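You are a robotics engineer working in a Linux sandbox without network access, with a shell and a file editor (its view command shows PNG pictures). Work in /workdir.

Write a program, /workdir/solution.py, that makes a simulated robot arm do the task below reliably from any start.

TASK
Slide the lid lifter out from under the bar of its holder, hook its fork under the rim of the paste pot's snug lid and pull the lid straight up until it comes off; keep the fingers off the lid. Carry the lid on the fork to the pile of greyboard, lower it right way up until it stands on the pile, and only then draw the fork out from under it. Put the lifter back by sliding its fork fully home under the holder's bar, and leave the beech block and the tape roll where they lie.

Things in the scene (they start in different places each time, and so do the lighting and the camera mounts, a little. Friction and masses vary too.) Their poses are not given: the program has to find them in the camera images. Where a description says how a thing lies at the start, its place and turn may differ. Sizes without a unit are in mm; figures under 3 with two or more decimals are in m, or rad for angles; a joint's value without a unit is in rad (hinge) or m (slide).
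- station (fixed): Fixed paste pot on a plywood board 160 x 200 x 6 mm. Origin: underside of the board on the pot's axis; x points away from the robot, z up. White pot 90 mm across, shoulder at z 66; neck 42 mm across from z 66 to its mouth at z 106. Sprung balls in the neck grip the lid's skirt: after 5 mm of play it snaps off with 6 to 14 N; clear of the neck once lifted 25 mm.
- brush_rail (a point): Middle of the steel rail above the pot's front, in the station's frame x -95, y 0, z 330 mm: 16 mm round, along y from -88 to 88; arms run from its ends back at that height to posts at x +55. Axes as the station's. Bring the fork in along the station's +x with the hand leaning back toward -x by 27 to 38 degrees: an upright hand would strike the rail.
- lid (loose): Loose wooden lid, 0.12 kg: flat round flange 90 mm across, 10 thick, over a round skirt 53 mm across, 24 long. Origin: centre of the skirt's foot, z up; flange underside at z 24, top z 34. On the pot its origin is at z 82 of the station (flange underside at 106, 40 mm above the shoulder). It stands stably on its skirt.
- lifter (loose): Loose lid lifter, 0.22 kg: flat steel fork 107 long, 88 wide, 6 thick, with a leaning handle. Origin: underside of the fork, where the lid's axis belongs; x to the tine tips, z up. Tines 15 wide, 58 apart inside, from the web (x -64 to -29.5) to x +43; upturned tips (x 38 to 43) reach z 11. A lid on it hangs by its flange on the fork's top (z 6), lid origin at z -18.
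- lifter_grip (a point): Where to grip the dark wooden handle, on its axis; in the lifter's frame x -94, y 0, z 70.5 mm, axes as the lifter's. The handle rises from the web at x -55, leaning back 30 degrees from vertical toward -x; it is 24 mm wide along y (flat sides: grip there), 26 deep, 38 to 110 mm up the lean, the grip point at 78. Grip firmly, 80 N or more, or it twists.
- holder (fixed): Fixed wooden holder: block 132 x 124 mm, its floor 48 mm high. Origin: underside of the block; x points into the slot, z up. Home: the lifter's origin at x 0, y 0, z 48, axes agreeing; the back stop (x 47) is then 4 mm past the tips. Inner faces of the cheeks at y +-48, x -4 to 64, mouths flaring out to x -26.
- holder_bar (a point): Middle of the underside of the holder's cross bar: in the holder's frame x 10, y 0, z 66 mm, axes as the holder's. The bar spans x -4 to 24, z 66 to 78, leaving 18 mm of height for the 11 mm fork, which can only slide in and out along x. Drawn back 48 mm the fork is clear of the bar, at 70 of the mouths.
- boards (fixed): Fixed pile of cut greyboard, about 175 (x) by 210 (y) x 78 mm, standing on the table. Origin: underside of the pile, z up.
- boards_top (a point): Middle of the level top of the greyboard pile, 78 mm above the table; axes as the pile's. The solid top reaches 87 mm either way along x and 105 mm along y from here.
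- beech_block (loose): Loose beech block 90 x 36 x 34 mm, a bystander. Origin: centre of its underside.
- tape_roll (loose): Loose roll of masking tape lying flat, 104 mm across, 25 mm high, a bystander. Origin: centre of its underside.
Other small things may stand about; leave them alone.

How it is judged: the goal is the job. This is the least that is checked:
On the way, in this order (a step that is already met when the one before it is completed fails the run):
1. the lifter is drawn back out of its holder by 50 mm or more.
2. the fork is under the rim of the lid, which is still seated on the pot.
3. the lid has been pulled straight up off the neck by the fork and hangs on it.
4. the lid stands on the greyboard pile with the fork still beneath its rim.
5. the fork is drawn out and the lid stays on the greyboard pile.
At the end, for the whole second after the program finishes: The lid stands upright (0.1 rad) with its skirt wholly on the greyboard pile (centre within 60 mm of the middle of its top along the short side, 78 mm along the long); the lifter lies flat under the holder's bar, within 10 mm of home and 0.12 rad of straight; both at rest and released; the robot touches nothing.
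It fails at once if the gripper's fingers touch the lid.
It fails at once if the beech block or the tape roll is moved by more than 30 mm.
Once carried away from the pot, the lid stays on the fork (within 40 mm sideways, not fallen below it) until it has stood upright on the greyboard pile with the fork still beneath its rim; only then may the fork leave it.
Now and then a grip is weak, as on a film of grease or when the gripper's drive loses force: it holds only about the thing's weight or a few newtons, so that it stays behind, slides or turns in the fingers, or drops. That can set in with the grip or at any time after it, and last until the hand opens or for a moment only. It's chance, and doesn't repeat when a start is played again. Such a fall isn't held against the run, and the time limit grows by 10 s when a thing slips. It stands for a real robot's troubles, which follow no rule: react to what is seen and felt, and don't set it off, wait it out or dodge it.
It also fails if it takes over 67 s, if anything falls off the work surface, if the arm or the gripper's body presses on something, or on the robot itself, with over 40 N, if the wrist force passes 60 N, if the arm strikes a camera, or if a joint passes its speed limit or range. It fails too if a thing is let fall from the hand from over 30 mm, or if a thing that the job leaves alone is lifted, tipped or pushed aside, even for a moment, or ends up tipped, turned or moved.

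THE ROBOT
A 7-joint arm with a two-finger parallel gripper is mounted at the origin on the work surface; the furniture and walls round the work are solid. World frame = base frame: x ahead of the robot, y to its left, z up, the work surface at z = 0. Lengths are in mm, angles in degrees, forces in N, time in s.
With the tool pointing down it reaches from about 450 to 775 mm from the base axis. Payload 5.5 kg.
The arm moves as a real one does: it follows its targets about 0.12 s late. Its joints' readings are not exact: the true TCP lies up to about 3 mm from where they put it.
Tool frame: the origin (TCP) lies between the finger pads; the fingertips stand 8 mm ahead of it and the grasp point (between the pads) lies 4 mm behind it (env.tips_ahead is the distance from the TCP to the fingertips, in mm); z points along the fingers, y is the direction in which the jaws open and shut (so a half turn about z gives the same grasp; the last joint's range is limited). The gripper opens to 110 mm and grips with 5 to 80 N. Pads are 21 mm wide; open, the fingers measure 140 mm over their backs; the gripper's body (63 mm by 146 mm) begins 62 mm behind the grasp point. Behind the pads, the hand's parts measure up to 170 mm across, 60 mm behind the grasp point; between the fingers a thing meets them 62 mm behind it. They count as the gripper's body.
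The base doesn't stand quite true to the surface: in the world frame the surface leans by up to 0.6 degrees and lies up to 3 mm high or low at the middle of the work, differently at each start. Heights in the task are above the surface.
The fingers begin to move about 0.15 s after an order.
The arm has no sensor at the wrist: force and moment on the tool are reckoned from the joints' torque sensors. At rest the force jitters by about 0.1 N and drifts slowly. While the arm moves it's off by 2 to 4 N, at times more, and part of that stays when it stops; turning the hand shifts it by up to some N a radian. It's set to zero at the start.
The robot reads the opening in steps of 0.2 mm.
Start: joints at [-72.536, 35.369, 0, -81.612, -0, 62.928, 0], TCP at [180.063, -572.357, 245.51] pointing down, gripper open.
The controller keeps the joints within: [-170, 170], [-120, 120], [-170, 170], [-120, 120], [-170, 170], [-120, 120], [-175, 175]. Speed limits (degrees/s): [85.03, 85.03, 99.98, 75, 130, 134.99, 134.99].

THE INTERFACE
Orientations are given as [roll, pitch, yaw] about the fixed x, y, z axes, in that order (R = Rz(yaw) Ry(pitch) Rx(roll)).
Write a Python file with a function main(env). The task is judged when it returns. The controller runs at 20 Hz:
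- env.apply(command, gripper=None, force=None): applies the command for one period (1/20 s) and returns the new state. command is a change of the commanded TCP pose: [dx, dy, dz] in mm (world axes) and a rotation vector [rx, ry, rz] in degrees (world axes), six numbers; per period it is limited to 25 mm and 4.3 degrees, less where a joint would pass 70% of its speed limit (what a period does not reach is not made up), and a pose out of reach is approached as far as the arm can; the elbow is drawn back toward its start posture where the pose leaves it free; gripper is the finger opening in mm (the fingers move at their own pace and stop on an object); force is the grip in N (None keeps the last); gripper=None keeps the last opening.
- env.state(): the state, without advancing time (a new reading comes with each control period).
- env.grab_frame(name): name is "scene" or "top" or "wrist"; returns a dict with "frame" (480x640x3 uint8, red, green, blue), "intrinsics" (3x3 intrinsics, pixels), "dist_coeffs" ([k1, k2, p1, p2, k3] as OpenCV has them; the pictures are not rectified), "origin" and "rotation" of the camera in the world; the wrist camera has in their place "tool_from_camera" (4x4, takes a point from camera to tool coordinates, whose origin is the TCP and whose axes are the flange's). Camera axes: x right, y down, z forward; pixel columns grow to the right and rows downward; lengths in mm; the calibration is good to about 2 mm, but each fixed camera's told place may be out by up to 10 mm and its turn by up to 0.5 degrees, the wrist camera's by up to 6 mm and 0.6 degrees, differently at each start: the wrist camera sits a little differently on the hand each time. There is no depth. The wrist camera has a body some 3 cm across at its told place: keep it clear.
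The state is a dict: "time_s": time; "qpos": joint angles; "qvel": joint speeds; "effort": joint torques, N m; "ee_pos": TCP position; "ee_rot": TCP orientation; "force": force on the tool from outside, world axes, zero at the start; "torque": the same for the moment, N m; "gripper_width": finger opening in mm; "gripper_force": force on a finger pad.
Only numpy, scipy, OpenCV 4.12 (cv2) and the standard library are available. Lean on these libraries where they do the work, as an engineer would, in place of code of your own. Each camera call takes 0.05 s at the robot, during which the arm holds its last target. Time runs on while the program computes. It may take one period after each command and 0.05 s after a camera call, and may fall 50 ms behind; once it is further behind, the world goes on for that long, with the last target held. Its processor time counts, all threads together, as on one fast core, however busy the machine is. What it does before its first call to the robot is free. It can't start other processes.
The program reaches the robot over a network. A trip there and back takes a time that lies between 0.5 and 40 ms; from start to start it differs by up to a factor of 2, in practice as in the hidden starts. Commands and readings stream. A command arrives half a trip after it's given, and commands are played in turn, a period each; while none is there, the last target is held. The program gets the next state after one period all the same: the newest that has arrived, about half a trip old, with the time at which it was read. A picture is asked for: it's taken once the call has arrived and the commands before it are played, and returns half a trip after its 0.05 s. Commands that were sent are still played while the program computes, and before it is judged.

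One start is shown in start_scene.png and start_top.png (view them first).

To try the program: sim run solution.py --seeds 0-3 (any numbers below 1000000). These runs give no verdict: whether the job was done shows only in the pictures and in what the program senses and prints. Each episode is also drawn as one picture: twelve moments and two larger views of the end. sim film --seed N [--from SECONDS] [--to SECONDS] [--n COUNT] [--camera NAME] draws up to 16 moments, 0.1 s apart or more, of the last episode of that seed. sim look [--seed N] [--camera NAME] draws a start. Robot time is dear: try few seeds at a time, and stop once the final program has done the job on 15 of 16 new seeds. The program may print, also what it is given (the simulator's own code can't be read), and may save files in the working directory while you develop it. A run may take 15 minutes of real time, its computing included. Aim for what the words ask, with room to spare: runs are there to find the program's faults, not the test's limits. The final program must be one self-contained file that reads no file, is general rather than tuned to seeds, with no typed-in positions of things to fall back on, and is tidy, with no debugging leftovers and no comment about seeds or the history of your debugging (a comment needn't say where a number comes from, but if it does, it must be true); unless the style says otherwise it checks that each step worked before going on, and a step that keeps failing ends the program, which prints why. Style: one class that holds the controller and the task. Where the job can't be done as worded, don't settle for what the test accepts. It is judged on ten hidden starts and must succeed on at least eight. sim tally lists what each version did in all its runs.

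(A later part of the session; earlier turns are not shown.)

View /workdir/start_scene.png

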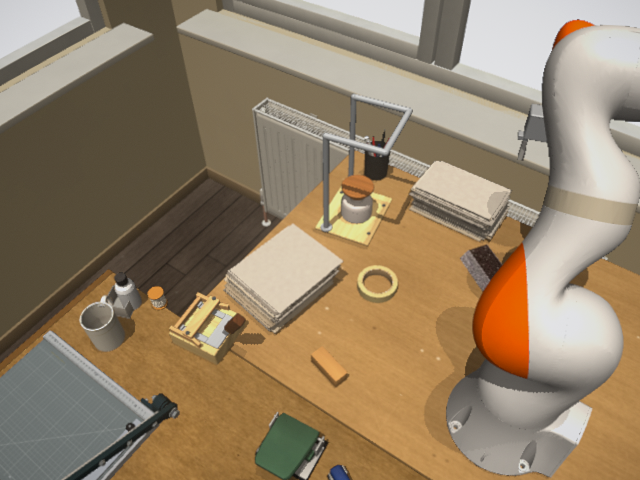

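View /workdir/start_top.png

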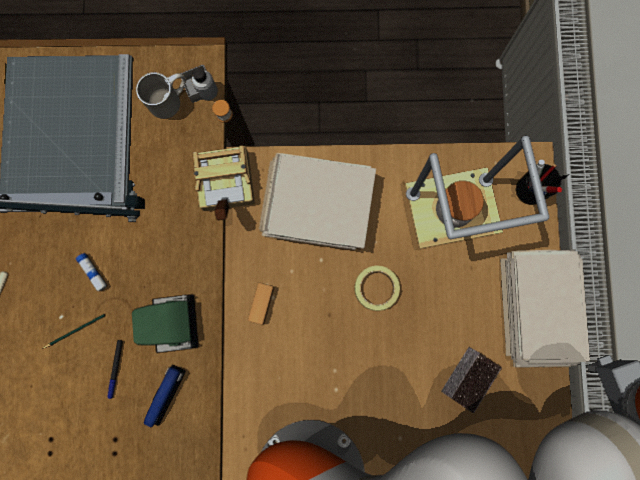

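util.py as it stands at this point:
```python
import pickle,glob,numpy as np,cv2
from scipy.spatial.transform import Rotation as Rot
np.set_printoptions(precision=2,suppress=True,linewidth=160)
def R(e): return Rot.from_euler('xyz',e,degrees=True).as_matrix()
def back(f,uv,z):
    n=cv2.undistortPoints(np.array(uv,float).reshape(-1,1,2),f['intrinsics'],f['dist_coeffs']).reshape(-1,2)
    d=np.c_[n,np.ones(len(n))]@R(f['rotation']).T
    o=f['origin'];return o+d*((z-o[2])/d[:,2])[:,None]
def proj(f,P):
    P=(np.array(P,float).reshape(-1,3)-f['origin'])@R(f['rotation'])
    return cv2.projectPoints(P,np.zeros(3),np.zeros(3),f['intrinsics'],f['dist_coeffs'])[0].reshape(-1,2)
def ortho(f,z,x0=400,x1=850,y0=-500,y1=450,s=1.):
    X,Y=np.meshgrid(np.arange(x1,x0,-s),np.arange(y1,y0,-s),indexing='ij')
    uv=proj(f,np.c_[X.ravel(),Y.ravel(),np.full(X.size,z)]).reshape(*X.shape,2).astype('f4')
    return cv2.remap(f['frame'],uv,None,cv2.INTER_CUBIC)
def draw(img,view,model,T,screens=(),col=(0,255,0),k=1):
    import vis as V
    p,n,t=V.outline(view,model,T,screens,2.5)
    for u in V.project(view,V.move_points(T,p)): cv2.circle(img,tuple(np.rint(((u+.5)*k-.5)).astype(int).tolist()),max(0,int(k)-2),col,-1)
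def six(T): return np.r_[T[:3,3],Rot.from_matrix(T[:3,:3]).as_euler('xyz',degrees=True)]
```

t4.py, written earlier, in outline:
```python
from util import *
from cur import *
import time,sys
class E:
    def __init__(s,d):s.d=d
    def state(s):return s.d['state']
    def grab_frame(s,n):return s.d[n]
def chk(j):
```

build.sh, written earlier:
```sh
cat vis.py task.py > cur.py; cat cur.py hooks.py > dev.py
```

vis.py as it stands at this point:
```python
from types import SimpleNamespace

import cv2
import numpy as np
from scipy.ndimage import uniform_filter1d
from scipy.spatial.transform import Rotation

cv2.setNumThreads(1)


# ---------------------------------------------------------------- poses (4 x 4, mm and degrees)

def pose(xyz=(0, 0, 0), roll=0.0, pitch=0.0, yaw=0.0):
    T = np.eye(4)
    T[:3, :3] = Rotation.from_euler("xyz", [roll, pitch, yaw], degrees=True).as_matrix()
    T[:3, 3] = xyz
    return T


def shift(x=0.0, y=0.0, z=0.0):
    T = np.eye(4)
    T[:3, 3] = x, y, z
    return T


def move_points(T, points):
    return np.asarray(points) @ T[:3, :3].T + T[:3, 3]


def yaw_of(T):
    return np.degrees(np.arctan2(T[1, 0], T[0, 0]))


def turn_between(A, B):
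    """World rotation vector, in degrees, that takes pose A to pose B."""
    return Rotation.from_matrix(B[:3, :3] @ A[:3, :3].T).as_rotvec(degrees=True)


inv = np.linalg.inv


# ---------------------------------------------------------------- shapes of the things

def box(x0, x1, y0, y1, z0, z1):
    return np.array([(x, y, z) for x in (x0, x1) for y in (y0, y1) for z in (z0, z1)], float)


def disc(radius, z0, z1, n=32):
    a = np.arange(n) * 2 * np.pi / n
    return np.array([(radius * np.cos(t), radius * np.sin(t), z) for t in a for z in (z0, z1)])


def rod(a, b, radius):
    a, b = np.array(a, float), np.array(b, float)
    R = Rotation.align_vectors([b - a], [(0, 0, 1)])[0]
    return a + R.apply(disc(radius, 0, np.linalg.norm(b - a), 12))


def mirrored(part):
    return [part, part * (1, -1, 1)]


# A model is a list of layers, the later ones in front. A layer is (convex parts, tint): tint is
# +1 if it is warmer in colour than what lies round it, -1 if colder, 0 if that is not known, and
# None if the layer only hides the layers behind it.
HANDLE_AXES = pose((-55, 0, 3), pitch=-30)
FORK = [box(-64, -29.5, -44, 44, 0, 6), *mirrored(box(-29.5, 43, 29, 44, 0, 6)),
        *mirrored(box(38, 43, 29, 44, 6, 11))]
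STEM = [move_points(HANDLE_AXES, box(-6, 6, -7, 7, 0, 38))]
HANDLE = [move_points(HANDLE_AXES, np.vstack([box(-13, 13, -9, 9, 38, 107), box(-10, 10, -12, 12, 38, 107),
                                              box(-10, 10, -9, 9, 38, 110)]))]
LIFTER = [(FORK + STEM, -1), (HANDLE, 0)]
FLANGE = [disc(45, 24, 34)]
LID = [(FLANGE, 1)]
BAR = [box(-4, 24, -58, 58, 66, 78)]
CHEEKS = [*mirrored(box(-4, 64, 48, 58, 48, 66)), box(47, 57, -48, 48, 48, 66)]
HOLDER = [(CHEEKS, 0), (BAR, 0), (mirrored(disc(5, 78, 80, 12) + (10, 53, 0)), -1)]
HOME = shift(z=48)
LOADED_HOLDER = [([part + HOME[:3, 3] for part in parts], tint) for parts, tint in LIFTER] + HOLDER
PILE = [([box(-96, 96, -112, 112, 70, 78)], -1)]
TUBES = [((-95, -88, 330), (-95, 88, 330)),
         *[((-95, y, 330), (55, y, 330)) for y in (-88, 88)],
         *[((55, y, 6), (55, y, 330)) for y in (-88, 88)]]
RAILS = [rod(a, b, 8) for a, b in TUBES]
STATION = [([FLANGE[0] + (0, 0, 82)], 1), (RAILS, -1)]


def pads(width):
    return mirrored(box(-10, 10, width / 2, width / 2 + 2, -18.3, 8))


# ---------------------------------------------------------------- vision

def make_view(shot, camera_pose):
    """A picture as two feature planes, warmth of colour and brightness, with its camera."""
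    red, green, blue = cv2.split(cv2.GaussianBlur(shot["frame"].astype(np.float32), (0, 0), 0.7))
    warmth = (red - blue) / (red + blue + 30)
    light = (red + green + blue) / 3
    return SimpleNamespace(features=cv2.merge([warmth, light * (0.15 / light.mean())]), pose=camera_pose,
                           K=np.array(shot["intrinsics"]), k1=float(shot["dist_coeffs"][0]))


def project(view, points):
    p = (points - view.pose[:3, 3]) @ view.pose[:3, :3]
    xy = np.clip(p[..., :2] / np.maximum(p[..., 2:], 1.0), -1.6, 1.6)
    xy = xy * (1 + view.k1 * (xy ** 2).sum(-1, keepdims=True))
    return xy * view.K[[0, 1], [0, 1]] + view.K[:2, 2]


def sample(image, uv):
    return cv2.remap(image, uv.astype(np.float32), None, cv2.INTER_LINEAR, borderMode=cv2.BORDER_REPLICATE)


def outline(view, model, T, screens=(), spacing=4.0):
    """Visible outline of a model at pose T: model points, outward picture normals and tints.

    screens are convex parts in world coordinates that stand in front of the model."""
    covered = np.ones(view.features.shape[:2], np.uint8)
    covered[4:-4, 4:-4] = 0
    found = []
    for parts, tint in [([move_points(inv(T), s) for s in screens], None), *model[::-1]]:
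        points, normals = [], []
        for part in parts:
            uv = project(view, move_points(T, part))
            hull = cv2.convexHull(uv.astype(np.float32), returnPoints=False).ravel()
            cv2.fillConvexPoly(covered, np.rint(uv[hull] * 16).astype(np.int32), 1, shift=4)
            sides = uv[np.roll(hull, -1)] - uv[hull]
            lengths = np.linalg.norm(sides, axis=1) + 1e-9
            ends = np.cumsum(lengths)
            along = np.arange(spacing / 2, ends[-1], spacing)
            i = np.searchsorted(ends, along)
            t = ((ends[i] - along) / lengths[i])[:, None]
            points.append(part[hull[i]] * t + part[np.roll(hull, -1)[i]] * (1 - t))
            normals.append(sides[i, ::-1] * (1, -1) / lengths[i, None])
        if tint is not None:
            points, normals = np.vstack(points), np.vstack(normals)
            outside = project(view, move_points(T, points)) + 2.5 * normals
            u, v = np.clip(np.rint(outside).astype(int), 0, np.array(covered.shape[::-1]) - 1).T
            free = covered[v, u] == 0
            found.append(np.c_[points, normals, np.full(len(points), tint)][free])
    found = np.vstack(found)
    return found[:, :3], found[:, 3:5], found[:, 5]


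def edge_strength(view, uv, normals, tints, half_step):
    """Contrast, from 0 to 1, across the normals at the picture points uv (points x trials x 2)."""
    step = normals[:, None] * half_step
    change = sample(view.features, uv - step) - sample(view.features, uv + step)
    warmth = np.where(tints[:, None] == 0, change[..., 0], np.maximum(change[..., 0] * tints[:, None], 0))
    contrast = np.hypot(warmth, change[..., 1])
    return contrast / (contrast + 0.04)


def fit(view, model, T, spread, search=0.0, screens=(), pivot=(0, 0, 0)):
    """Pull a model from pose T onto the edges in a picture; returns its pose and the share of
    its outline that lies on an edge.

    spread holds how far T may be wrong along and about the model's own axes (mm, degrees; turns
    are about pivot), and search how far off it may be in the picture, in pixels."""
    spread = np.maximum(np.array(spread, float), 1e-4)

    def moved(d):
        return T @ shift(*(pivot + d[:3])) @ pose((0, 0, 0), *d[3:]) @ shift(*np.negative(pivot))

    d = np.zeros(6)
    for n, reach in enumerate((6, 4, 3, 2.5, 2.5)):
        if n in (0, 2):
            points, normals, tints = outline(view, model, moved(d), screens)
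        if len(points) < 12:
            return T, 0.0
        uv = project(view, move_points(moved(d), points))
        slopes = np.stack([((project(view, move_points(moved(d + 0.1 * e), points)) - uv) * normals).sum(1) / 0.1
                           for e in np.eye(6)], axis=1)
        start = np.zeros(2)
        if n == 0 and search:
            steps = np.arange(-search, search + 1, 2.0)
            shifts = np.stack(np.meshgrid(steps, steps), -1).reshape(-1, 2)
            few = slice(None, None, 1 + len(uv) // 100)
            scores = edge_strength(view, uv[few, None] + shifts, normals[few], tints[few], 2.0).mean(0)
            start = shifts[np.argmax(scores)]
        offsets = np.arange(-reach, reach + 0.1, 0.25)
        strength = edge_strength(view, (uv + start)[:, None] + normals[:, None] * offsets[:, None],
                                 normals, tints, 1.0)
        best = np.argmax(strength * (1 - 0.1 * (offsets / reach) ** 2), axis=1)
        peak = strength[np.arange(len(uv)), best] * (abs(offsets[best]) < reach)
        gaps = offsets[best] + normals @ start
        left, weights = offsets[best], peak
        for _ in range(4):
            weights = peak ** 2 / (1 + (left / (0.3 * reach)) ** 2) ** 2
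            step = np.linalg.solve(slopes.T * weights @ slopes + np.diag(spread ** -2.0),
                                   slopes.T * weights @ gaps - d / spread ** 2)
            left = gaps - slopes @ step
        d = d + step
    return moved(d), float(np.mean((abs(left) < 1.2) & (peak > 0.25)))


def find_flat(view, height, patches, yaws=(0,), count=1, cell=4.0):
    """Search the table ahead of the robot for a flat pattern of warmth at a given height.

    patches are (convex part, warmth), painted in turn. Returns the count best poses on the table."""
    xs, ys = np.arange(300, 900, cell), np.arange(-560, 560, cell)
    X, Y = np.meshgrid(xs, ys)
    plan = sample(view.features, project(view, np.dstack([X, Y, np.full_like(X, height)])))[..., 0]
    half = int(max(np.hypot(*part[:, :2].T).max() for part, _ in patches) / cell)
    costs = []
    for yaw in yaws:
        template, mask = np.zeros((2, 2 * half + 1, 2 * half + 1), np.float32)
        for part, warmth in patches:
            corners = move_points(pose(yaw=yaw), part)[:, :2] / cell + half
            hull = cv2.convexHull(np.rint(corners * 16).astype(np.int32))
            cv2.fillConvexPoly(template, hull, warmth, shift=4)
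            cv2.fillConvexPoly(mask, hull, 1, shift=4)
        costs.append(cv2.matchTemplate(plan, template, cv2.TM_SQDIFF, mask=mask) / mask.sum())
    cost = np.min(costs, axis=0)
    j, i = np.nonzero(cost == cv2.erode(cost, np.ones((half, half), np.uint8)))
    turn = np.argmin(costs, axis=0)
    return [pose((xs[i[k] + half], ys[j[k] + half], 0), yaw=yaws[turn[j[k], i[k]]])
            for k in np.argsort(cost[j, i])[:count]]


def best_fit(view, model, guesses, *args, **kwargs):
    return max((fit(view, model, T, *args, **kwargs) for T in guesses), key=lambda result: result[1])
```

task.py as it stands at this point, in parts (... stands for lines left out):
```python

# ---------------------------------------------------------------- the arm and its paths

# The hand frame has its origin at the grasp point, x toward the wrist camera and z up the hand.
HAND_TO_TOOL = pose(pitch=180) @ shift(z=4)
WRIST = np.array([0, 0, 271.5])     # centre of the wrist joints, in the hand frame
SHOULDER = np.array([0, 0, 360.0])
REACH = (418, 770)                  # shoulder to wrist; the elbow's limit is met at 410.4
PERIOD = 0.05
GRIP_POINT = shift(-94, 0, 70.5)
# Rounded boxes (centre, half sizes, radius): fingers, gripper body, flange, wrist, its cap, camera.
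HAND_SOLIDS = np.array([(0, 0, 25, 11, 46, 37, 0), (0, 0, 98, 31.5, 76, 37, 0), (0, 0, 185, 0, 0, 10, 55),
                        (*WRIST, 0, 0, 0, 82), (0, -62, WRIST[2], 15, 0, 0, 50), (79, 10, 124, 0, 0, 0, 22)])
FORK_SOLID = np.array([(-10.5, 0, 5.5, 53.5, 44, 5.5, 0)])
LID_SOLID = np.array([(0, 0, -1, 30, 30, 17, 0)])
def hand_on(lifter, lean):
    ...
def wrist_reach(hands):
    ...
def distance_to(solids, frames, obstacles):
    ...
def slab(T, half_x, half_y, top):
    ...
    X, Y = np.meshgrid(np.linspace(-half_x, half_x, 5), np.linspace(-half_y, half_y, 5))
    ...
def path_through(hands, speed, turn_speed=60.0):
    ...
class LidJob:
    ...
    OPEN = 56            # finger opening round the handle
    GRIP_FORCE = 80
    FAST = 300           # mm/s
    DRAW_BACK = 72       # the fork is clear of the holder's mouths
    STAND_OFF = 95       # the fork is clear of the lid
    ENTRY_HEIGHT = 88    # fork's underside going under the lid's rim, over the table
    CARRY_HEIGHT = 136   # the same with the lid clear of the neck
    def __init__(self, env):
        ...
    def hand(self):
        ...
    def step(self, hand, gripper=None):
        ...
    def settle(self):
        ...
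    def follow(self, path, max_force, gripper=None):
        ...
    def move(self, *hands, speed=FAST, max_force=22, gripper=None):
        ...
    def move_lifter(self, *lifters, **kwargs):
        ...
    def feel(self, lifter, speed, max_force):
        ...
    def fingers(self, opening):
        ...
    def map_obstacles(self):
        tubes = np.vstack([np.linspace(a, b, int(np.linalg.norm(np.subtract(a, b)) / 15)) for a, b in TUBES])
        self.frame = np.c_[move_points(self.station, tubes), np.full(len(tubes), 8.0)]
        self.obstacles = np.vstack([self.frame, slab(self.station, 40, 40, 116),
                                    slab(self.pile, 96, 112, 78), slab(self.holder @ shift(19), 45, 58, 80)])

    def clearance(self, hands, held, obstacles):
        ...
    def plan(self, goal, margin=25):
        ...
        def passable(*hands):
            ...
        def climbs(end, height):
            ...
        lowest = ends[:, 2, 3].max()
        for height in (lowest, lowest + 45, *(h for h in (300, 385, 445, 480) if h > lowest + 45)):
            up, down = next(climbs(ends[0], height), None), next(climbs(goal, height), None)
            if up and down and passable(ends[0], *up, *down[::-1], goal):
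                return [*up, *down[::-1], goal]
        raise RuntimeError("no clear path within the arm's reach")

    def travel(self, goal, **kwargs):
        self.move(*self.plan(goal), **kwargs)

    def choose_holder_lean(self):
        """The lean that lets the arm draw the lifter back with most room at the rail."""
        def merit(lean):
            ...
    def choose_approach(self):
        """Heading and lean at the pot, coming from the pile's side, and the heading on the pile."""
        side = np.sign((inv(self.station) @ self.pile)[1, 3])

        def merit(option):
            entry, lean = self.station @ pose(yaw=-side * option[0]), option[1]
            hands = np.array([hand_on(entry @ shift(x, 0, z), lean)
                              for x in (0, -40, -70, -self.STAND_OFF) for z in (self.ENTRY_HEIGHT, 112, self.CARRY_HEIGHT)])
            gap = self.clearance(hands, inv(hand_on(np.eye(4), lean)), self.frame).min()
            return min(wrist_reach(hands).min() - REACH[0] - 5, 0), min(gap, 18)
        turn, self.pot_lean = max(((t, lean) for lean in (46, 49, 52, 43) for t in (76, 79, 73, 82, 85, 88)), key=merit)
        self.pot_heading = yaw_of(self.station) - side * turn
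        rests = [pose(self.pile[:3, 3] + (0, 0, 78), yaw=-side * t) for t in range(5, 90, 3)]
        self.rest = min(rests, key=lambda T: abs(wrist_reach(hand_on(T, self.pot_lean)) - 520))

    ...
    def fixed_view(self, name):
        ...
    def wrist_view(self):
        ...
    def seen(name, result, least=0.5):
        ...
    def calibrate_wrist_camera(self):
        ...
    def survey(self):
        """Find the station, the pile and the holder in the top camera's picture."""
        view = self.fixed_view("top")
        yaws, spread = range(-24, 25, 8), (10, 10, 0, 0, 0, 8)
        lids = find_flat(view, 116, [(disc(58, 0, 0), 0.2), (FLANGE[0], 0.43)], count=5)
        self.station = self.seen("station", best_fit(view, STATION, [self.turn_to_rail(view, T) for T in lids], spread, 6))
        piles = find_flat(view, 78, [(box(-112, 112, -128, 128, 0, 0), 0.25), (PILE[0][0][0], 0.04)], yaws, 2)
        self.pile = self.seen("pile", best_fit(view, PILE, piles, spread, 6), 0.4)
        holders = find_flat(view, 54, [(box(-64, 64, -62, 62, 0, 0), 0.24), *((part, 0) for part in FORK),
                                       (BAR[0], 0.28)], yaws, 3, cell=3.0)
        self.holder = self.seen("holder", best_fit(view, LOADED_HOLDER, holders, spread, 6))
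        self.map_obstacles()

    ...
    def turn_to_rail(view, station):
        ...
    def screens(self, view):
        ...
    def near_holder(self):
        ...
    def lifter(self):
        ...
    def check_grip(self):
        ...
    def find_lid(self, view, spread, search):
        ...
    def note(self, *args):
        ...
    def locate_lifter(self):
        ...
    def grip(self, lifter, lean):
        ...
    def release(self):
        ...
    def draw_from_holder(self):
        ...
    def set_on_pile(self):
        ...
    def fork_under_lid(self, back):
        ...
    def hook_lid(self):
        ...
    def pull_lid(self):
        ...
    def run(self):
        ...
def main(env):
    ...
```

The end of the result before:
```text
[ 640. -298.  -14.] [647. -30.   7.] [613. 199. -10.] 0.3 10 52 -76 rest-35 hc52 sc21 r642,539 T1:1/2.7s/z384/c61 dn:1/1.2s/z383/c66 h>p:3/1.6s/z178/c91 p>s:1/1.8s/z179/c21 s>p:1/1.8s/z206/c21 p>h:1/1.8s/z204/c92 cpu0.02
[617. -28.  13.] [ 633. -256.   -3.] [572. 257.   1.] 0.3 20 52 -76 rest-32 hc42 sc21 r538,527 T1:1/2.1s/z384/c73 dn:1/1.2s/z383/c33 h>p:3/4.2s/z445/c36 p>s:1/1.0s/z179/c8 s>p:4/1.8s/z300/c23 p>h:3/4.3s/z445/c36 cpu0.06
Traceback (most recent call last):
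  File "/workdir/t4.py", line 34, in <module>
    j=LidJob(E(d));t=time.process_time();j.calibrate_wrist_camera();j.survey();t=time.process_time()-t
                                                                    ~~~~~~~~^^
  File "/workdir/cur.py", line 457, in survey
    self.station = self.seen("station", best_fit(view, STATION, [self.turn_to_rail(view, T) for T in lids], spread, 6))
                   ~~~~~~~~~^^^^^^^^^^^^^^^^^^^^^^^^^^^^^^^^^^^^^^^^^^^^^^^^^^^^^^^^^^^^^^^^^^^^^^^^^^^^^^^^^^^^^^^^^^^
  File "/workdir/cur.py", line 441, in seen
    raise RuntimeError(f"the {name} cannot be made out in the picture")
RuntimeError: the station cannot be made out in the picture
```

```bash
cd /workdir; python3 -c "
from util import *
D=[pickle.load(open(f,'rb')) for f in sorted(glob.glob('data/s_*'))]
rows=[]
for k in (2,4,11,14,15):
  o=ortho(D[k]['top'],116,450,800,-500,450,1.6).astype('f4');o=cv2.GaussianBlur(o,(0,0),1);r,g,b=cv2.split(o)
  w=(r-b)/(r+b+30);e=(r-g)/(r+g+10)
  rows.append(np.hstack([o,np.dstack([w*500]*3),np.dstack([e*800]*3)]))
cv2.imwrite('m.png',np.clip(np.vstack(rows),0,255).astype('u1')[...,::-1])"
```

View /workdir/m.png

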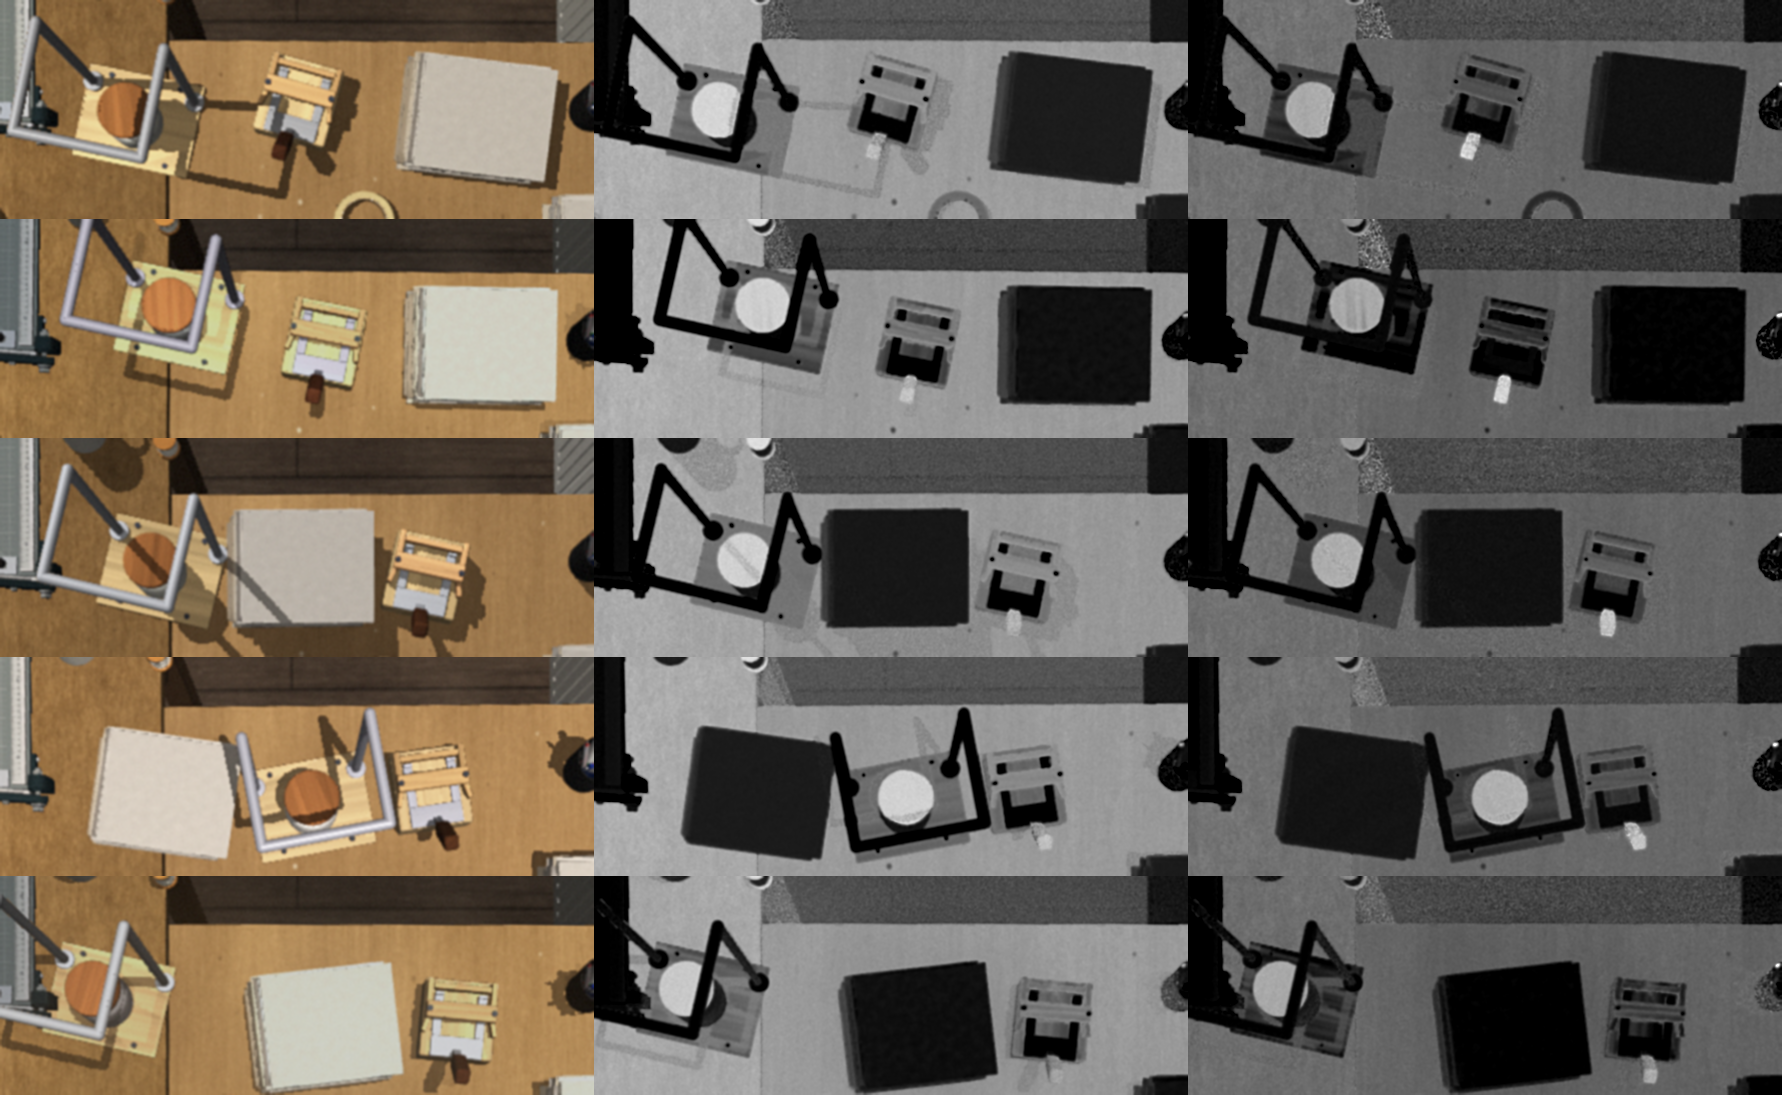

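```bash
cd /workdir; python3 - <<'E'
s=open('vis.py').read()
s=s.replace('''    return SimpleNamespace(features=cv2.merge([warmth, light * (0.15 / light.mean())]), pose=camera_pose,
                           K=''','''    return SimpleNamespace(features=cv2.merge([warmth, light * (0.15 / light.mean())]), warmth=warmth,
                           redness=(red - green) / (red + green + 10), pose=camera_pose,
                           K=''')
s=s.replace("def find_flat(view, height,","def find_flat(view, plane, height,").replace("plan = sample(view.features, project(view, np.dstack([X, Y, np.full_like(X, height)])))[..., 0]","plan = sample(plane, project(view, np.dstack([X, Y, np.full_like(X, height)])))")
s=s.replace("a flat pattern of warmth at a given height","a flat pattern in a feature plane, at a given height").replace("(convex part, warmth)","(convex part, value)").replace("for part, warmth in patches","for part, value in patches").replace("hull, warmth, shift","hull, value, shift")
s=s.replace('''def best_fit(''','''def red_wood(view):
    """1 where a fixed camera sees wood redder than the table (the lid, the handle), else 0."""
    return np.clip((view.redness - np.percentile(view.redness[::4, ::4], 80) - 0.04) / 0.04, 0, 1).astype(np.float32)


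def best_fit(''')
open('vis.py','w').write(s)
s=open('task.py').read()
s=s.replace("find_flat(view, 116, [(disc(58, 0, 0), 0.2), (FLANGE[0], 0.43)], count=5)","find_flat(view, red_wood(view), 116, [(disc(55, 0, 0), 0), (FLANGE[0], 1)], count=2)")
s=s.replace("find_flat(view, 78","find_flat(view, view.warmth, 78").replace("find_flat(view, 54","find_flat(view, view.warmth, 54")
open('task.py','w').write(s)
E
sh build.sh; python3 t4.py
```

```text
[ 640. -298.  -14.] [647. -30.   7.] [613. 199. -10.] 0.27 10 52 -76 rest-35 hc52 sc21 r642,539 T1:1/2.7s/z384/c61 dn:1/1.2s/z383/c65 h>p:3/1.6s/z178/c91 p>s:1/1.8s/z179/c21 s>p:1/1.8s/z206/c21 p>h:1/1.8s/z204/c92 cpu0.02
[617. -28.  13.] [ 633. -256.   -3.] [572. 257.   1.] 0.25 20 52 -76 rest-32 hc42 sc21 r538,527 T1:1/2.1s/z384/c73 dn:1/1.2s/z383/c33 h>p:3/4.2s/z445/c36 p>s:1/1.0s/z179/c8 s>p:4/1.8s/z300/c23 p>h:3/4.3s/z445/c36 cpu0.06
[624. 250. -12.] [656. -26. -16.] [ 620. -332.   -7.] 0.27 15 52 76 rest14 hc81 sc19 r463,542 T1:1/2.8s/z383/c121 dn:1/1.2s/z383/c82 h>p:3/1.8s/z179/c83 p>s:1/1.9s/z179/c7 s>p:FAIL p>h:1/1.9s/z204/c84 cpu0.01
[570. -80.   2.] [ 627. -292.  -13.] [599. 159.  -0.] 0.23 -15 52 -76 rest-41 hc18 sc21 r529,564 T1:1/2.1s/z384/c59 dn:4/1.8s/z384/c26 h>p:4/4.1s/z445/c15 p>s:3/1.2s/z224/c2 s>p:4/1.8s/z300/c23 p>h:4/4.2s/z445/c18 cpu0.09
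[667. 181. -12.] [618. -70. -11.] [ 606. -340.   -1.] 0.2 5 52 76 rest14 hc89 sc19 r520,562 T1:1/2.6s/z383/c123 dn:1/1.2s/z383/c86 h>p:3/1.6s/z179/c101 p>s:1/1.7s/z179/c9 s>p:4/2.5s/z300/c23 p>h:1/1.7s/z204/c102 cpu0.03
[ 639. -304.   -6.] [595. 273. -16.] [633. -49.  -6.] 0.25 20 52 -76 rest-59 hc432 sc21 r594,526 T1:3/4.0s/z383/c189 dn:1/1.2s/z383/c424 h>p:3/1.6s/z179/c134 p>s:1/1.0s/z179/c17 s>p:1/1.0s/z206/c17 p>h:1/1.2s/z204/c230 cpu0.02
[ 587. -346.   -3.] [611. 202.  -6.] [600. -69.   7.] 0.28 20 52 -76 rest-65 hc360 sc21 r515,518 T1:1/3.3s/z384/c112 dn:1/1.2s/z383/c370 h>p:3/1.5s/z179/c143 p>s:1/1.0s/z179/c13 s>p:4/1.7s/z300/c18 p>h:1/1.4s/z204/c238 cpu0.03
[ 622. -287.   -8.] [585. -23.  11.] [633. 245.  -4.] 0.28 0 52 -76 rest-26 hc51 sc21 r586,570 T1:1/2.6s/z383/c76 dn:1/1.2s/z383/c69 h>p:3/1.7s/z178/c92 p>s:1/1.7s/z179/c16 s>p:4/2.4s/z300/c20 p>h:1/1.7s/z204/c93 cpu0.02
[614. 229.   8.] [ 604. -276.   -4.] [633. -46.  -5.] 0.22 20 52 76 rest50 hc315 sc19 r589,524 T1:1/2.0s/z383/c332 dn:1/1.2s/z383/c313 h>p:3/1.4s/z179/c137 p>s:1/1.0s/z179/c14 s>p:4/1.8s/z300/c21 p>h:1/1.4s/z204/c229 cpu0.02
[ 639. -258.    8.] [592. -46.  14.] [617. 177.  -9.] 0.22 5 52 -76 rest-38 hc26 sc21 r504,548 T1:1/2.5s/z383/c51 dn:1/1.2s/z383/c35 h>p:3/1.7s/z179/c65 p>s:1/1.5s/z179/c11 s>p:4/2.3s/z300/c23 p>h:1/1.8s/z204/c66 cpu0.03
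[ 564. -328.  -10.] [584. -92.  12.] [630. 159.  -3.] 0.22 0 52 -76 rest-38 hc19 sc21 r542,557 T1:1/2.4s/z384/c28 dn:1/1.2s/z383/c26 h>p:3/1.7s/z179/c35 p>s:1/1.6s/z179/c15 s>p:4/2.2s/z300/c21 p>h:1/1.8s/z204/c37 cpu0.02
[607. 212. -13.] [ 595. -240.  -12.] [601. -40.   1.] 0.22 10 52 76 rest56 hc273 sc19 r447,528 T1:1/2.1s/z384/c293 dn:1/1.2s/z383/c273 h>p:3/1.6s/z179/c99 p>s:3/1.2s/z224/c2 s>p:FAIL p>h:1/1.6s/z204/c193 cpu0.01
[ 616. -310.  -10.] [652. -98. -13.] [605. 228.   0.] 0.22 15 52 -76 rest-32 hc51 sc21 r590,533 T1:1/2.6s/z384/c36 dn:1/1.2s/z383/c48 h>p:3/1.7s/z179/c95 p>s:1/1.8s/z179/c19 s>p:1/1.8s/z206/c19 p>h:1/1.8s/z204/c95 cpu0.01
[ 627. -323.   -7.] [565.  32. -18.] [588. 236.   6.] 0.23 -5 52 -76 rest-32 hc170 sc21 r583,555 T1:1/2.8s/z384/c143 dn:1/1.2s/z383/c190 h>p:3/1.2s/z179/c229 p>s:1/1.9s/z179/c19 s>p:1/1.9s/z206/c19 p>h:1/1.3s/z204/c228 cpu0.01
[576. -48.  11.] [ 606. -251.    8.] [590. 189.  -8.] 0.18 20 52 -76 rest-38 hc40 sc21 r504,518 T1:1/2.0s/z384/c71 dn:1/1.2s/z383/c29 h>p:3/4.2s/z445/c36 p>s:FAIL s>p:4/1.8s/z300/c23 p>h:3/4.3s/z445/c36 cpu0.04
[622. 302. -12.] [ 582. -295.   -6.] [567. -78.   7.] 0.18 20 52 76 rest56 hc433 sc19 r447,516 T1:1/1.9s/z383/c445 dn:1/1.2s/z383/c430 h>p:3/1.5s/z179/c236 p>s:1/1.4s/z179/c12 s>p:FAIL p>h:1/1.5s/z204/c330 cpu0.01
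```

```bash
cd /workdir; python3 - <<'E'
s=open('task.py').read()
a=s.index("    def plan(");b=s.index("    def travel(")
s=s[:a]+'''    def plan(self, goal):
        """Poses that lead to goal within reach and clear of things: straight, or aside and over."""
        ends = np.array([self.target, goal])
        zones = [(spheres, margin, self.clearance(ends, self.held, spheres))
                 for spheres, margin in ((self.frame, 25), (self.tops, 15))]

        def passable(*hands):
            path = path_through(hands, self.FAST)[::2]
            reach = wrist_reach(path)
            if reach.min() < min(REACH[0], *wrist_reach(ends) - 1) or reach.max() > REACH[1]:
                return False
            # Near an end that is itself closer than the margin, it is enough to draw away.
            slack = 0.05 * np.linalg.norm(path[:, None, :3, 3] - ends[:, :3, 3], axis=-1) - 3
            return all((self.clearance(path, self.held, spheres) > np.minimum((at_ends + slack).min(axis=1), margin)).all()
                       for spheres, margin, at_ends in zones)

        def ways_up(end, height):
            rise = height - end[2, 3]
            for offset in ((0, 0), (-50, 0), (0, 50), (0, -50), (50, 0), (-100, 0), (-60, 60), (-60, -60), (40, 70), (40, -70)):
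                x, y, _ = move_points(pose(yaw=yaw_of(end)), (*offset, 0))
                way = [shift(x, y, min(15, rise)) @ end, shift(x, y, rise) @ end]
                if passable(end, *way):
                    yield way

        if passable(*ends):
            return [goal]
        lowest = ends[:, 2, 3].max()
        for height in (lowest, lowest + 45, *(h for h in (300, 385, 445, 480) if h > lowest + 45)):
            for up, down in product(*(islice(ways_up(end, height), 3) for end in ends)):
                if passable(ends[0], *up, *down[::-1], goal):
                    return [*up, *down[::-1], goal]
        raise RuntimeError("no clear path within the arm's reach")

'''+s[b:]
s=s.replace('''self.obstacles = np.vstack([self.frame, slab(self.station, 40, 40, 116),
                                    slab(self.pile, 96, 112, 78), slab(self.holder @ shift(19), 45, 58, 80)])''','''self.tops = np.vstack([slab(self.station, 32, 32, 116), slab(self.pile, 96, 112, 78),
                               slab(self.holder @ shift(30), 34, 58, 80)])''')
s=s.replace("(46, 49, 52, 43) for t in (76, 79, 73, 82, 85, 88)","(51, 47, 43) for t in (78, 81, 84, 87)").replace("- 520))","- 560))")
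open('task.py','w').write(s)
s=open('vis.py').read()
s="from itertools import islice, product\n"+s
open('vis.py','w').write(s)
E
sh build.sh; python3 t4.py; cat > t5.py <<'E'
from t4 import *
rng=np.random.default_rng(1);n=0
while n<150:
    ys=np.array([rng.uniform(150,300),rng.uniform(-100,35),rng.uniform(-350,-240)]);o=rng.permutation(3)
    T=[pose((rng.uniform(562,668),ys[i],0),yaw=rng.uniform(-16,14)) for i in o]
    if abs(T[0]-T[1])[1,3]<200 or abs(T[0]-T[2])[1,3]<230 or abs(T[1]-T[2])[1,3]<195: continue
    n+=1;j=LidJob(E(D[0]));j.station,j.holder,j.pile=T;r=chk(j)
    import re
    if 'FAIL' in r or int(re.search('hc(-?\d+)',r)[1])<12 or int(re.search('sc(-?\d+)',r)[1])<12:print(*[six(T)[[0,1,5]].round() for T in T],r)
E
python3 t5.py 2>/dev/null
```

```text
[ 640. -298.  -14.] [647. -30.   7.] [613. 199. -10.] 0.21 10 51 -78 rest-41 hc52 sc18 r653,563 T1:1/2.7s/z384/c61 dn:1/1.2s/z383/c65 h>p:1/1.6s/z178/c91 p>s:1/1.8s/z179/c20 s>p:1/1.8s/z206/c20 p>h:1/1.8s/z204/c92 cpu0.01
[617. -28.  13.] [ 633. -256.   -3.] [572. 257.   1.] 0.18 20 51 -78 rest-38 hc42 sc18 r548,556 T1:1/2.1s/z384/c73 dn:1/1.2s/z383/c33 h>p:5/4.3s/z445/c36 p>s:5/1.2s/z179/c20 s>p:5/1.1s/z206/c19 p>h:5/4.4s/z445/c36 cpu0.14
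[624. 250. -12.] [656. -26. -16.] [ 620. -332.   -7.] 0.18 15 51 78 rest23 hc81 sc18 r477,579 T1:1/2.8s/z383/c121 dn:1/1.2s/z383/c82 h>p:1/1.9s/z179/c83 p>s:5/1.9s/z179/c19 s>p:5/2.0s/z207/c19 p>h:1/2.0s/z204/c84 cpu0.03
[570. -80.   2.] [ 627. -292.  -13.] [599. 159.  -0.] 0.18 -15 51 -78 rest-50 hc18 sc18 r539,581 T1:1/2.1s/z384/c59 dn:5/1.8s/z384/c26 h>p:5/4.2s/z445/c15 p>s:5/1.0s/z179/c17 s>p:5/1.1s/z207/c17 p>h:5/4.3s/z445/c18 cpu0.22
[667. 181. -12.] [618. -70. -11.] [ 606. -340.   -1.] 0.19 5 51 78 rest23 hc89 sc18 r534,592 T1:1/2.6s/z383/c123 dn:1/1.2s/z383/c86 h>p:1/1.6s/z179/c101 p>s:5/1.8s/z179/c19 s>p:5/1.8s/z206/c19 p>h:1/1.8s/z204/c102 cpu0.02
[ 639. -304.   -6.] [595. 273. -16.] [633. -49.  -6.] 0.18 20 51 -78 rest-65 hc432 sc18 r607,555 T1:5/4.0s/z383/c189 dn:1/1.2s/z383/c424 h>p:1/1.5s/z179/c136 p>s:5/1.0s/z179/c20 s>p:5/1.3s/z206/c19 p>h:1/1.2s/z204/c232 cpu0.03
[ 587. -346.   -3.] [611. 202.  -6.] [600. -69.   7.] 0.18 20 51 -78 rest-74 hc360 sc18 r529,562 T1:1/3.3s/z384/c112 dn:1/1.2s/z383/c370 h>p:1/1.6s/z179/c147 p>s:5/1.1s/z179/c19 s>p:5/1.1s/z207/c19 p>h:1/1.6s/z204/c242 cpu0.02
[ 622. -287.   -8.] [585. -23.  11.] [633. 245.  -4.] 0.18 0 51 -78 rest-32 hc51 sc18 r598,588 T1:1/2.6s/z383/c76 dn:1/1.2s/z383/c69 h>p:1/1.7s/z178/c92 p>s:5/1.8s/z179/c20 s>p:5/1.8s/z207/c20 p>h:1/1.8s/z204/c93 cpu0.03
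[614. 229.   8.] [ 604. -276.   -4.] [633. -46.  -5.] 0.18 20 51 78 rest56 hc315 sc18 r599,554 T1:1/2.0s/z383/c332 dn:1/1.2s/z383/c313 h>p:1/1.5s/z179/c140 p>s:5/1.1s/z179/c19 s>p:5/1.2s/z206/c18 p>h:1/1.5s/z204/c234 cpu0.02
[ 639. -258.    8.] [592. -46.  14.] [617. 177.  -9.] 0.18 5 51 -78 rest-44 hc26 sc18 r518,569 T1:1/2.5s/z383/c51 dn:1/1.2s/z383/c35 h>p:1/1.7s/z179/c65 p>s:5/1.5s/z179/c19 s>p:5/1.6s/z206/c19 p>h:1/1.9s/z204/c66 cpu0.02
[ 564. -328.  -10.] [584. -92.  12.] [630. 159.  -3.] 0.18 0 51 -78 rest-44 hc19 sc18 r554,576 T1:1/2.4s/z384/c28 dn:1/1.2s/z383/c26 h>p:1/1.7s/z179/c36 p>s:5/1.7s/z179/c19 s>p:5/1.7s/z206/c19 p>h:1/1.9s/z204/c37 cpu0.03
[607. 212. -13.] [ 595. -240.  -12.] [601. -40.   1.] 0.18 10 51 78 rest62 hc273 sc18 r461,553 T1:1/2.1s/z384/c293 dn:1/1.2s/z383/c273 h>p:1/1.7s/z179/c103 p>s:5/1.0s/z179/c18 s>p:5/1.1s/z206/c18 p>h:1/1.7s/z204/c197 cpu0.03
[ 616. -310.  -10.] [652. -98. -13.] [605. 228.   0.] 0.19 15 51 -78 rest-38 hc51 sc18 r602,559 T1:1/2.6s/z384/c36 dn:1/1.2s/z383/c48 h>p:1/1.7s/z179/c95 p>s:5/1.8s/z179/c20 s>p:5/2.1s/z207/c19 p>h:1/1.9s/z204/c95 cpu0.02
[ 627. -323.   -7.] [565.  32. -18.] [588. 236.   6.] 0.19 -5 51 -78 rest-41 hc170 sc18 r596,580 T1:1/2.8s/z384/c143 dn:1/1.2s/z383/c190 h>p:1/1.2s/z179/c229 p>s:1/1.9s/z179/c18 s>p:5/2.2s/z207/c19 p>h:1/1.4s/z204/c228 cpu0.02
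[576. -48.  11.] [ 606. -251.    8.] [590. 189.  -8.] 0.19 20 51 -78 rest-47 hc40 sc18 r515,562 T1:1/2.0s/z384/c71 dn:1/1.2s/z383/c29 h>p:5/4.3s/z445/c36 p>s:5/1.2s/z179/c20 s>p:5/1.2s/z207/c18 p>h:5/4.5s/z445/c36 cpu0.14
[622. 302. -12.] [ 582. -295.   -6.] [567. -78.   7.] 0.19 20 51 78 rest65 hc433 sc18 r461,560 T1:1/1.9s/z383/c445 dn:1/1.2s/z383/c430 h>p:1/1.6s/z179/c242 p>s:5/1.4s/z179/c19 s>p:5/1.5s/z206/c19 p>h:1/1.6s/z204/c337 cpu0.03
[660. -36.  10.] [594. 169. -15.] [ 643. -274.   -9.] 15 51 78 rest29 hc107 sc18 r733,580 T1:1/3.2s/z384/c83 dn:1/1.2s/z383/c89 h>p:5/3.2s/z300/c48 p>s:FAIL s>p:FAIL p>h:5/3.0s/z250/c36 cpu0.08
[ 570. -323.   10.] [595. 277. -10.] [614. -53.  -1.] 20 51 -78 rest-71 hc443 sc18 r425,565 T1:5/4.0s/z384/c120 dn:1/1.2s/z383/c448 h>p:1/1.5s/z179/c113 p>s:FAIL s>p:5/1.5s/z251/c20 p>h:1/1.5s/z204/c208 cpu0.05
[663. -44.   9.] [610. 203.   9.] [ 639. -309.   -0.] 10 51 78 rest23 hc68 sc18 r734,585 T1:1/3.2s/z384/c67 dn:1/1.2s/z383/c80 h>p:5/3.1s/z300/c48 p>s:FAIL s>p:FAIL p>h:5/2.8s/z250/c46 cpu0.09
[ 568. -337.   13.] [587. 220.  -4.] [588. -53.   4.] 15 51 -84 rest-74 hc382 sc10 r439,555 T1:5/3.8s/z384/c117 dn:1/1.2s/z383/c392 h>p:1/1.6s/z178/c131 p>s:5/1.2s/z178/c12 s>p:5/1.5s/z206/c9 p>h:1/1.6s/z204/c226 cpu0.04
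[ 583. -299.  -14.] [610. -76.  12.] [578. 196.  11.] 0 51 -78 rest-47 hc8 sc18 r594,563 T1:5/2.8s/z384/c37 dn:5/1.6s/z384/c18 h>p:1/1.7s/z178/c23 p>s:1/1.8s/z178/c19 s>p:1/1.8s/z206/c19 p>h:1/1.9s/z204/c25 cpu0.03
```

```bash
cd /workdir; python3 - <<'E'
s=open('task.py').read()
s=s.replace("return min(wrist_reach(hands).min() - REACH[0] - 5, 0), min(gap, 18)","reach = wrist_reach(hands)\n            return min(reach.min() - REACH[0] - 12, REACH[1] - 25 - reach.max(), 0), min(gap, 18)")
s=s.replace("(51, 47, 43) for t in (78, 81, 84, 87)","(51, 47, 43) for t in (78, 81, 75, 84, 72, 87, 69)").replace("REACH = (418, 770)","REACH = (418, 785)")
open('task.py','w').write(s)
E
sh build.sh; python3 t5.py 2>/dev/null; sim run dev.py --seeds 0
```

```text
[ 568. -337.   13.] [587. 220.  -4.] [588. -53.   4.] 15 51 -84 rest-74 hc382 sc10 r439,555 T1:5/3.8s/z384/c117 dn:1/1.2s/z383/c392 h>p:1/1.6s/z178/c131 p>s:5/1.2s/z178/c12 s>p:5/1.5s/z206/c9 p>h:1/1.6s/z204/c226 cpu0.04
[ 583. -299.  -14.] [610. -76.  12.] [578. 196.  11.] 0 51 -78 rest-47 hc8 sc18 r594,563 T1:5/2.8s/z384/c37 dn:5/1.6s/z384/c18 h>p:1/1.7s/z178/c23 p>s:1/1.8s/z178/c19 s>p:1/1.8s/z206/c19 p>h:1/1.9s/z204/c25 cpu0.04
seed 0: ran (42.02 s, 0.22 s of it while the program computed)
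  peaks (forces smoothed over 0.04 s; joint_speed as a share of its limit): {'wrist_N': 12.09, 'joint_speed': 0.68}
  printed:
      3.2 far    0.00 [-5.4  2.8 -0.1  0.   0.   0. ] 55.902
      4.6 near   0.00 [642.9 -29.1  49.    0.1  -0.1   6.6] 55.902
      4.6 holder 0.62 [ 0.7 -0.8 48.   0.   0.  -0.8] 55.902
      6.1 grip   0.90 [-1.1  0.1  0.   0.1 -1.  -0.3] 23.716
      7.5 grip   0.88 [ 0.1  0.1 -0.4  0.1  0.2  0. ] 23.716
     10.3 grip   0.72 [-0.5 -0.5 -1.3  0.  -0.2  0.2] 23.716
     12.2 touch  0.00 [ 0.3  0.3  1.7  0.1 -0.   0. ] 23.716
     14.2 grip   0.95 [ 0.8  0.3 -0.3  0.2 -0.   0.1] 23.716
     15.0 grip   0.90 [ 0.2  0.1 -0.6  0.2 -0.1 -0. ] 23.716
     17.1 grip   0.86 [-0.1 -0.2  0.3  0.   0.  -0.1] 23.716
     17.1 lid    0.55 [ 98.3   3.3 -27.9  -0.1   0.   78.1] 23.716
     18.2 grip   0.81 [ 0.2 -0.6 -0.1 -0.   0.4  0.2] 23.716
     18.2 lid    0.52 [62.2 -0.3 -4.1 -0.4 -0.1 77.8] 23.716
     19.9 grip   0.63 [-2.  -0.4 -1.  -0.1  1.  -0.2] 23.716
     19.9 lid    0.92 [ 5.2  0.7 -8.9 -1.  -0.3 78.2] 23.716
     22.2 grip   0.56 [ 0.4  0.2 -1.2  0.1  0.6  0.2] 23.716
     22.2 lid    0.55 [  0.6   0.4 -18.   -0.   -0.6  -0.2] 23.716
     25.7 grip   0.80 [ 0.2  0.3 -0.9 -0.   1.4  0.1] 23.716
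     25.7 lid    0.50 [  1.4   0.1 -20.6   0.   -1.4  -0.1] 23.716
     27.2 grip   0.85 [ 1.2 -0.3  0.4  0.   0.1  0. ] 23.716
     27.2 lid    0.69 [  2.3   0.1 -13.   -0.   -0.1  -0. ] 23.716
     28.9 touch  0.00 [ 0.2 -0.   1.   0.  -0.  -0. ] 23.716
     30.9 grip   0.74 [-1.5  0.4 -1.1 -0.1 -0.9 -0.3] 23.716
     32.6 grip   0.77 [-0.1 -0.1 -0.2  0.2  0.3 -0. ] 23.716
     32.6 lid    1.00 [101.2  -1.5  -7.4  -0.1   0.6   0.4] 23.716
     35.6 grip   0.90 [0.5 0.2 0.7 0.2 0.1 0. ] 23.716
     36.7 grip   0.91 [ 0.3 -0.1  0.3  0.1  0.3 -0.1] 23.716
     40.6 end    0.87 [ 0.7  0.5  1.2  0.  -0.2  0.1] 55.902
    end 40.575 [10, 51, np.float64(-92.32829101926298)] [ 634.9 -295.2  -14.3]
seed 0 drawn, picture: /workdir/pics/film_18_0.png
1 run
```

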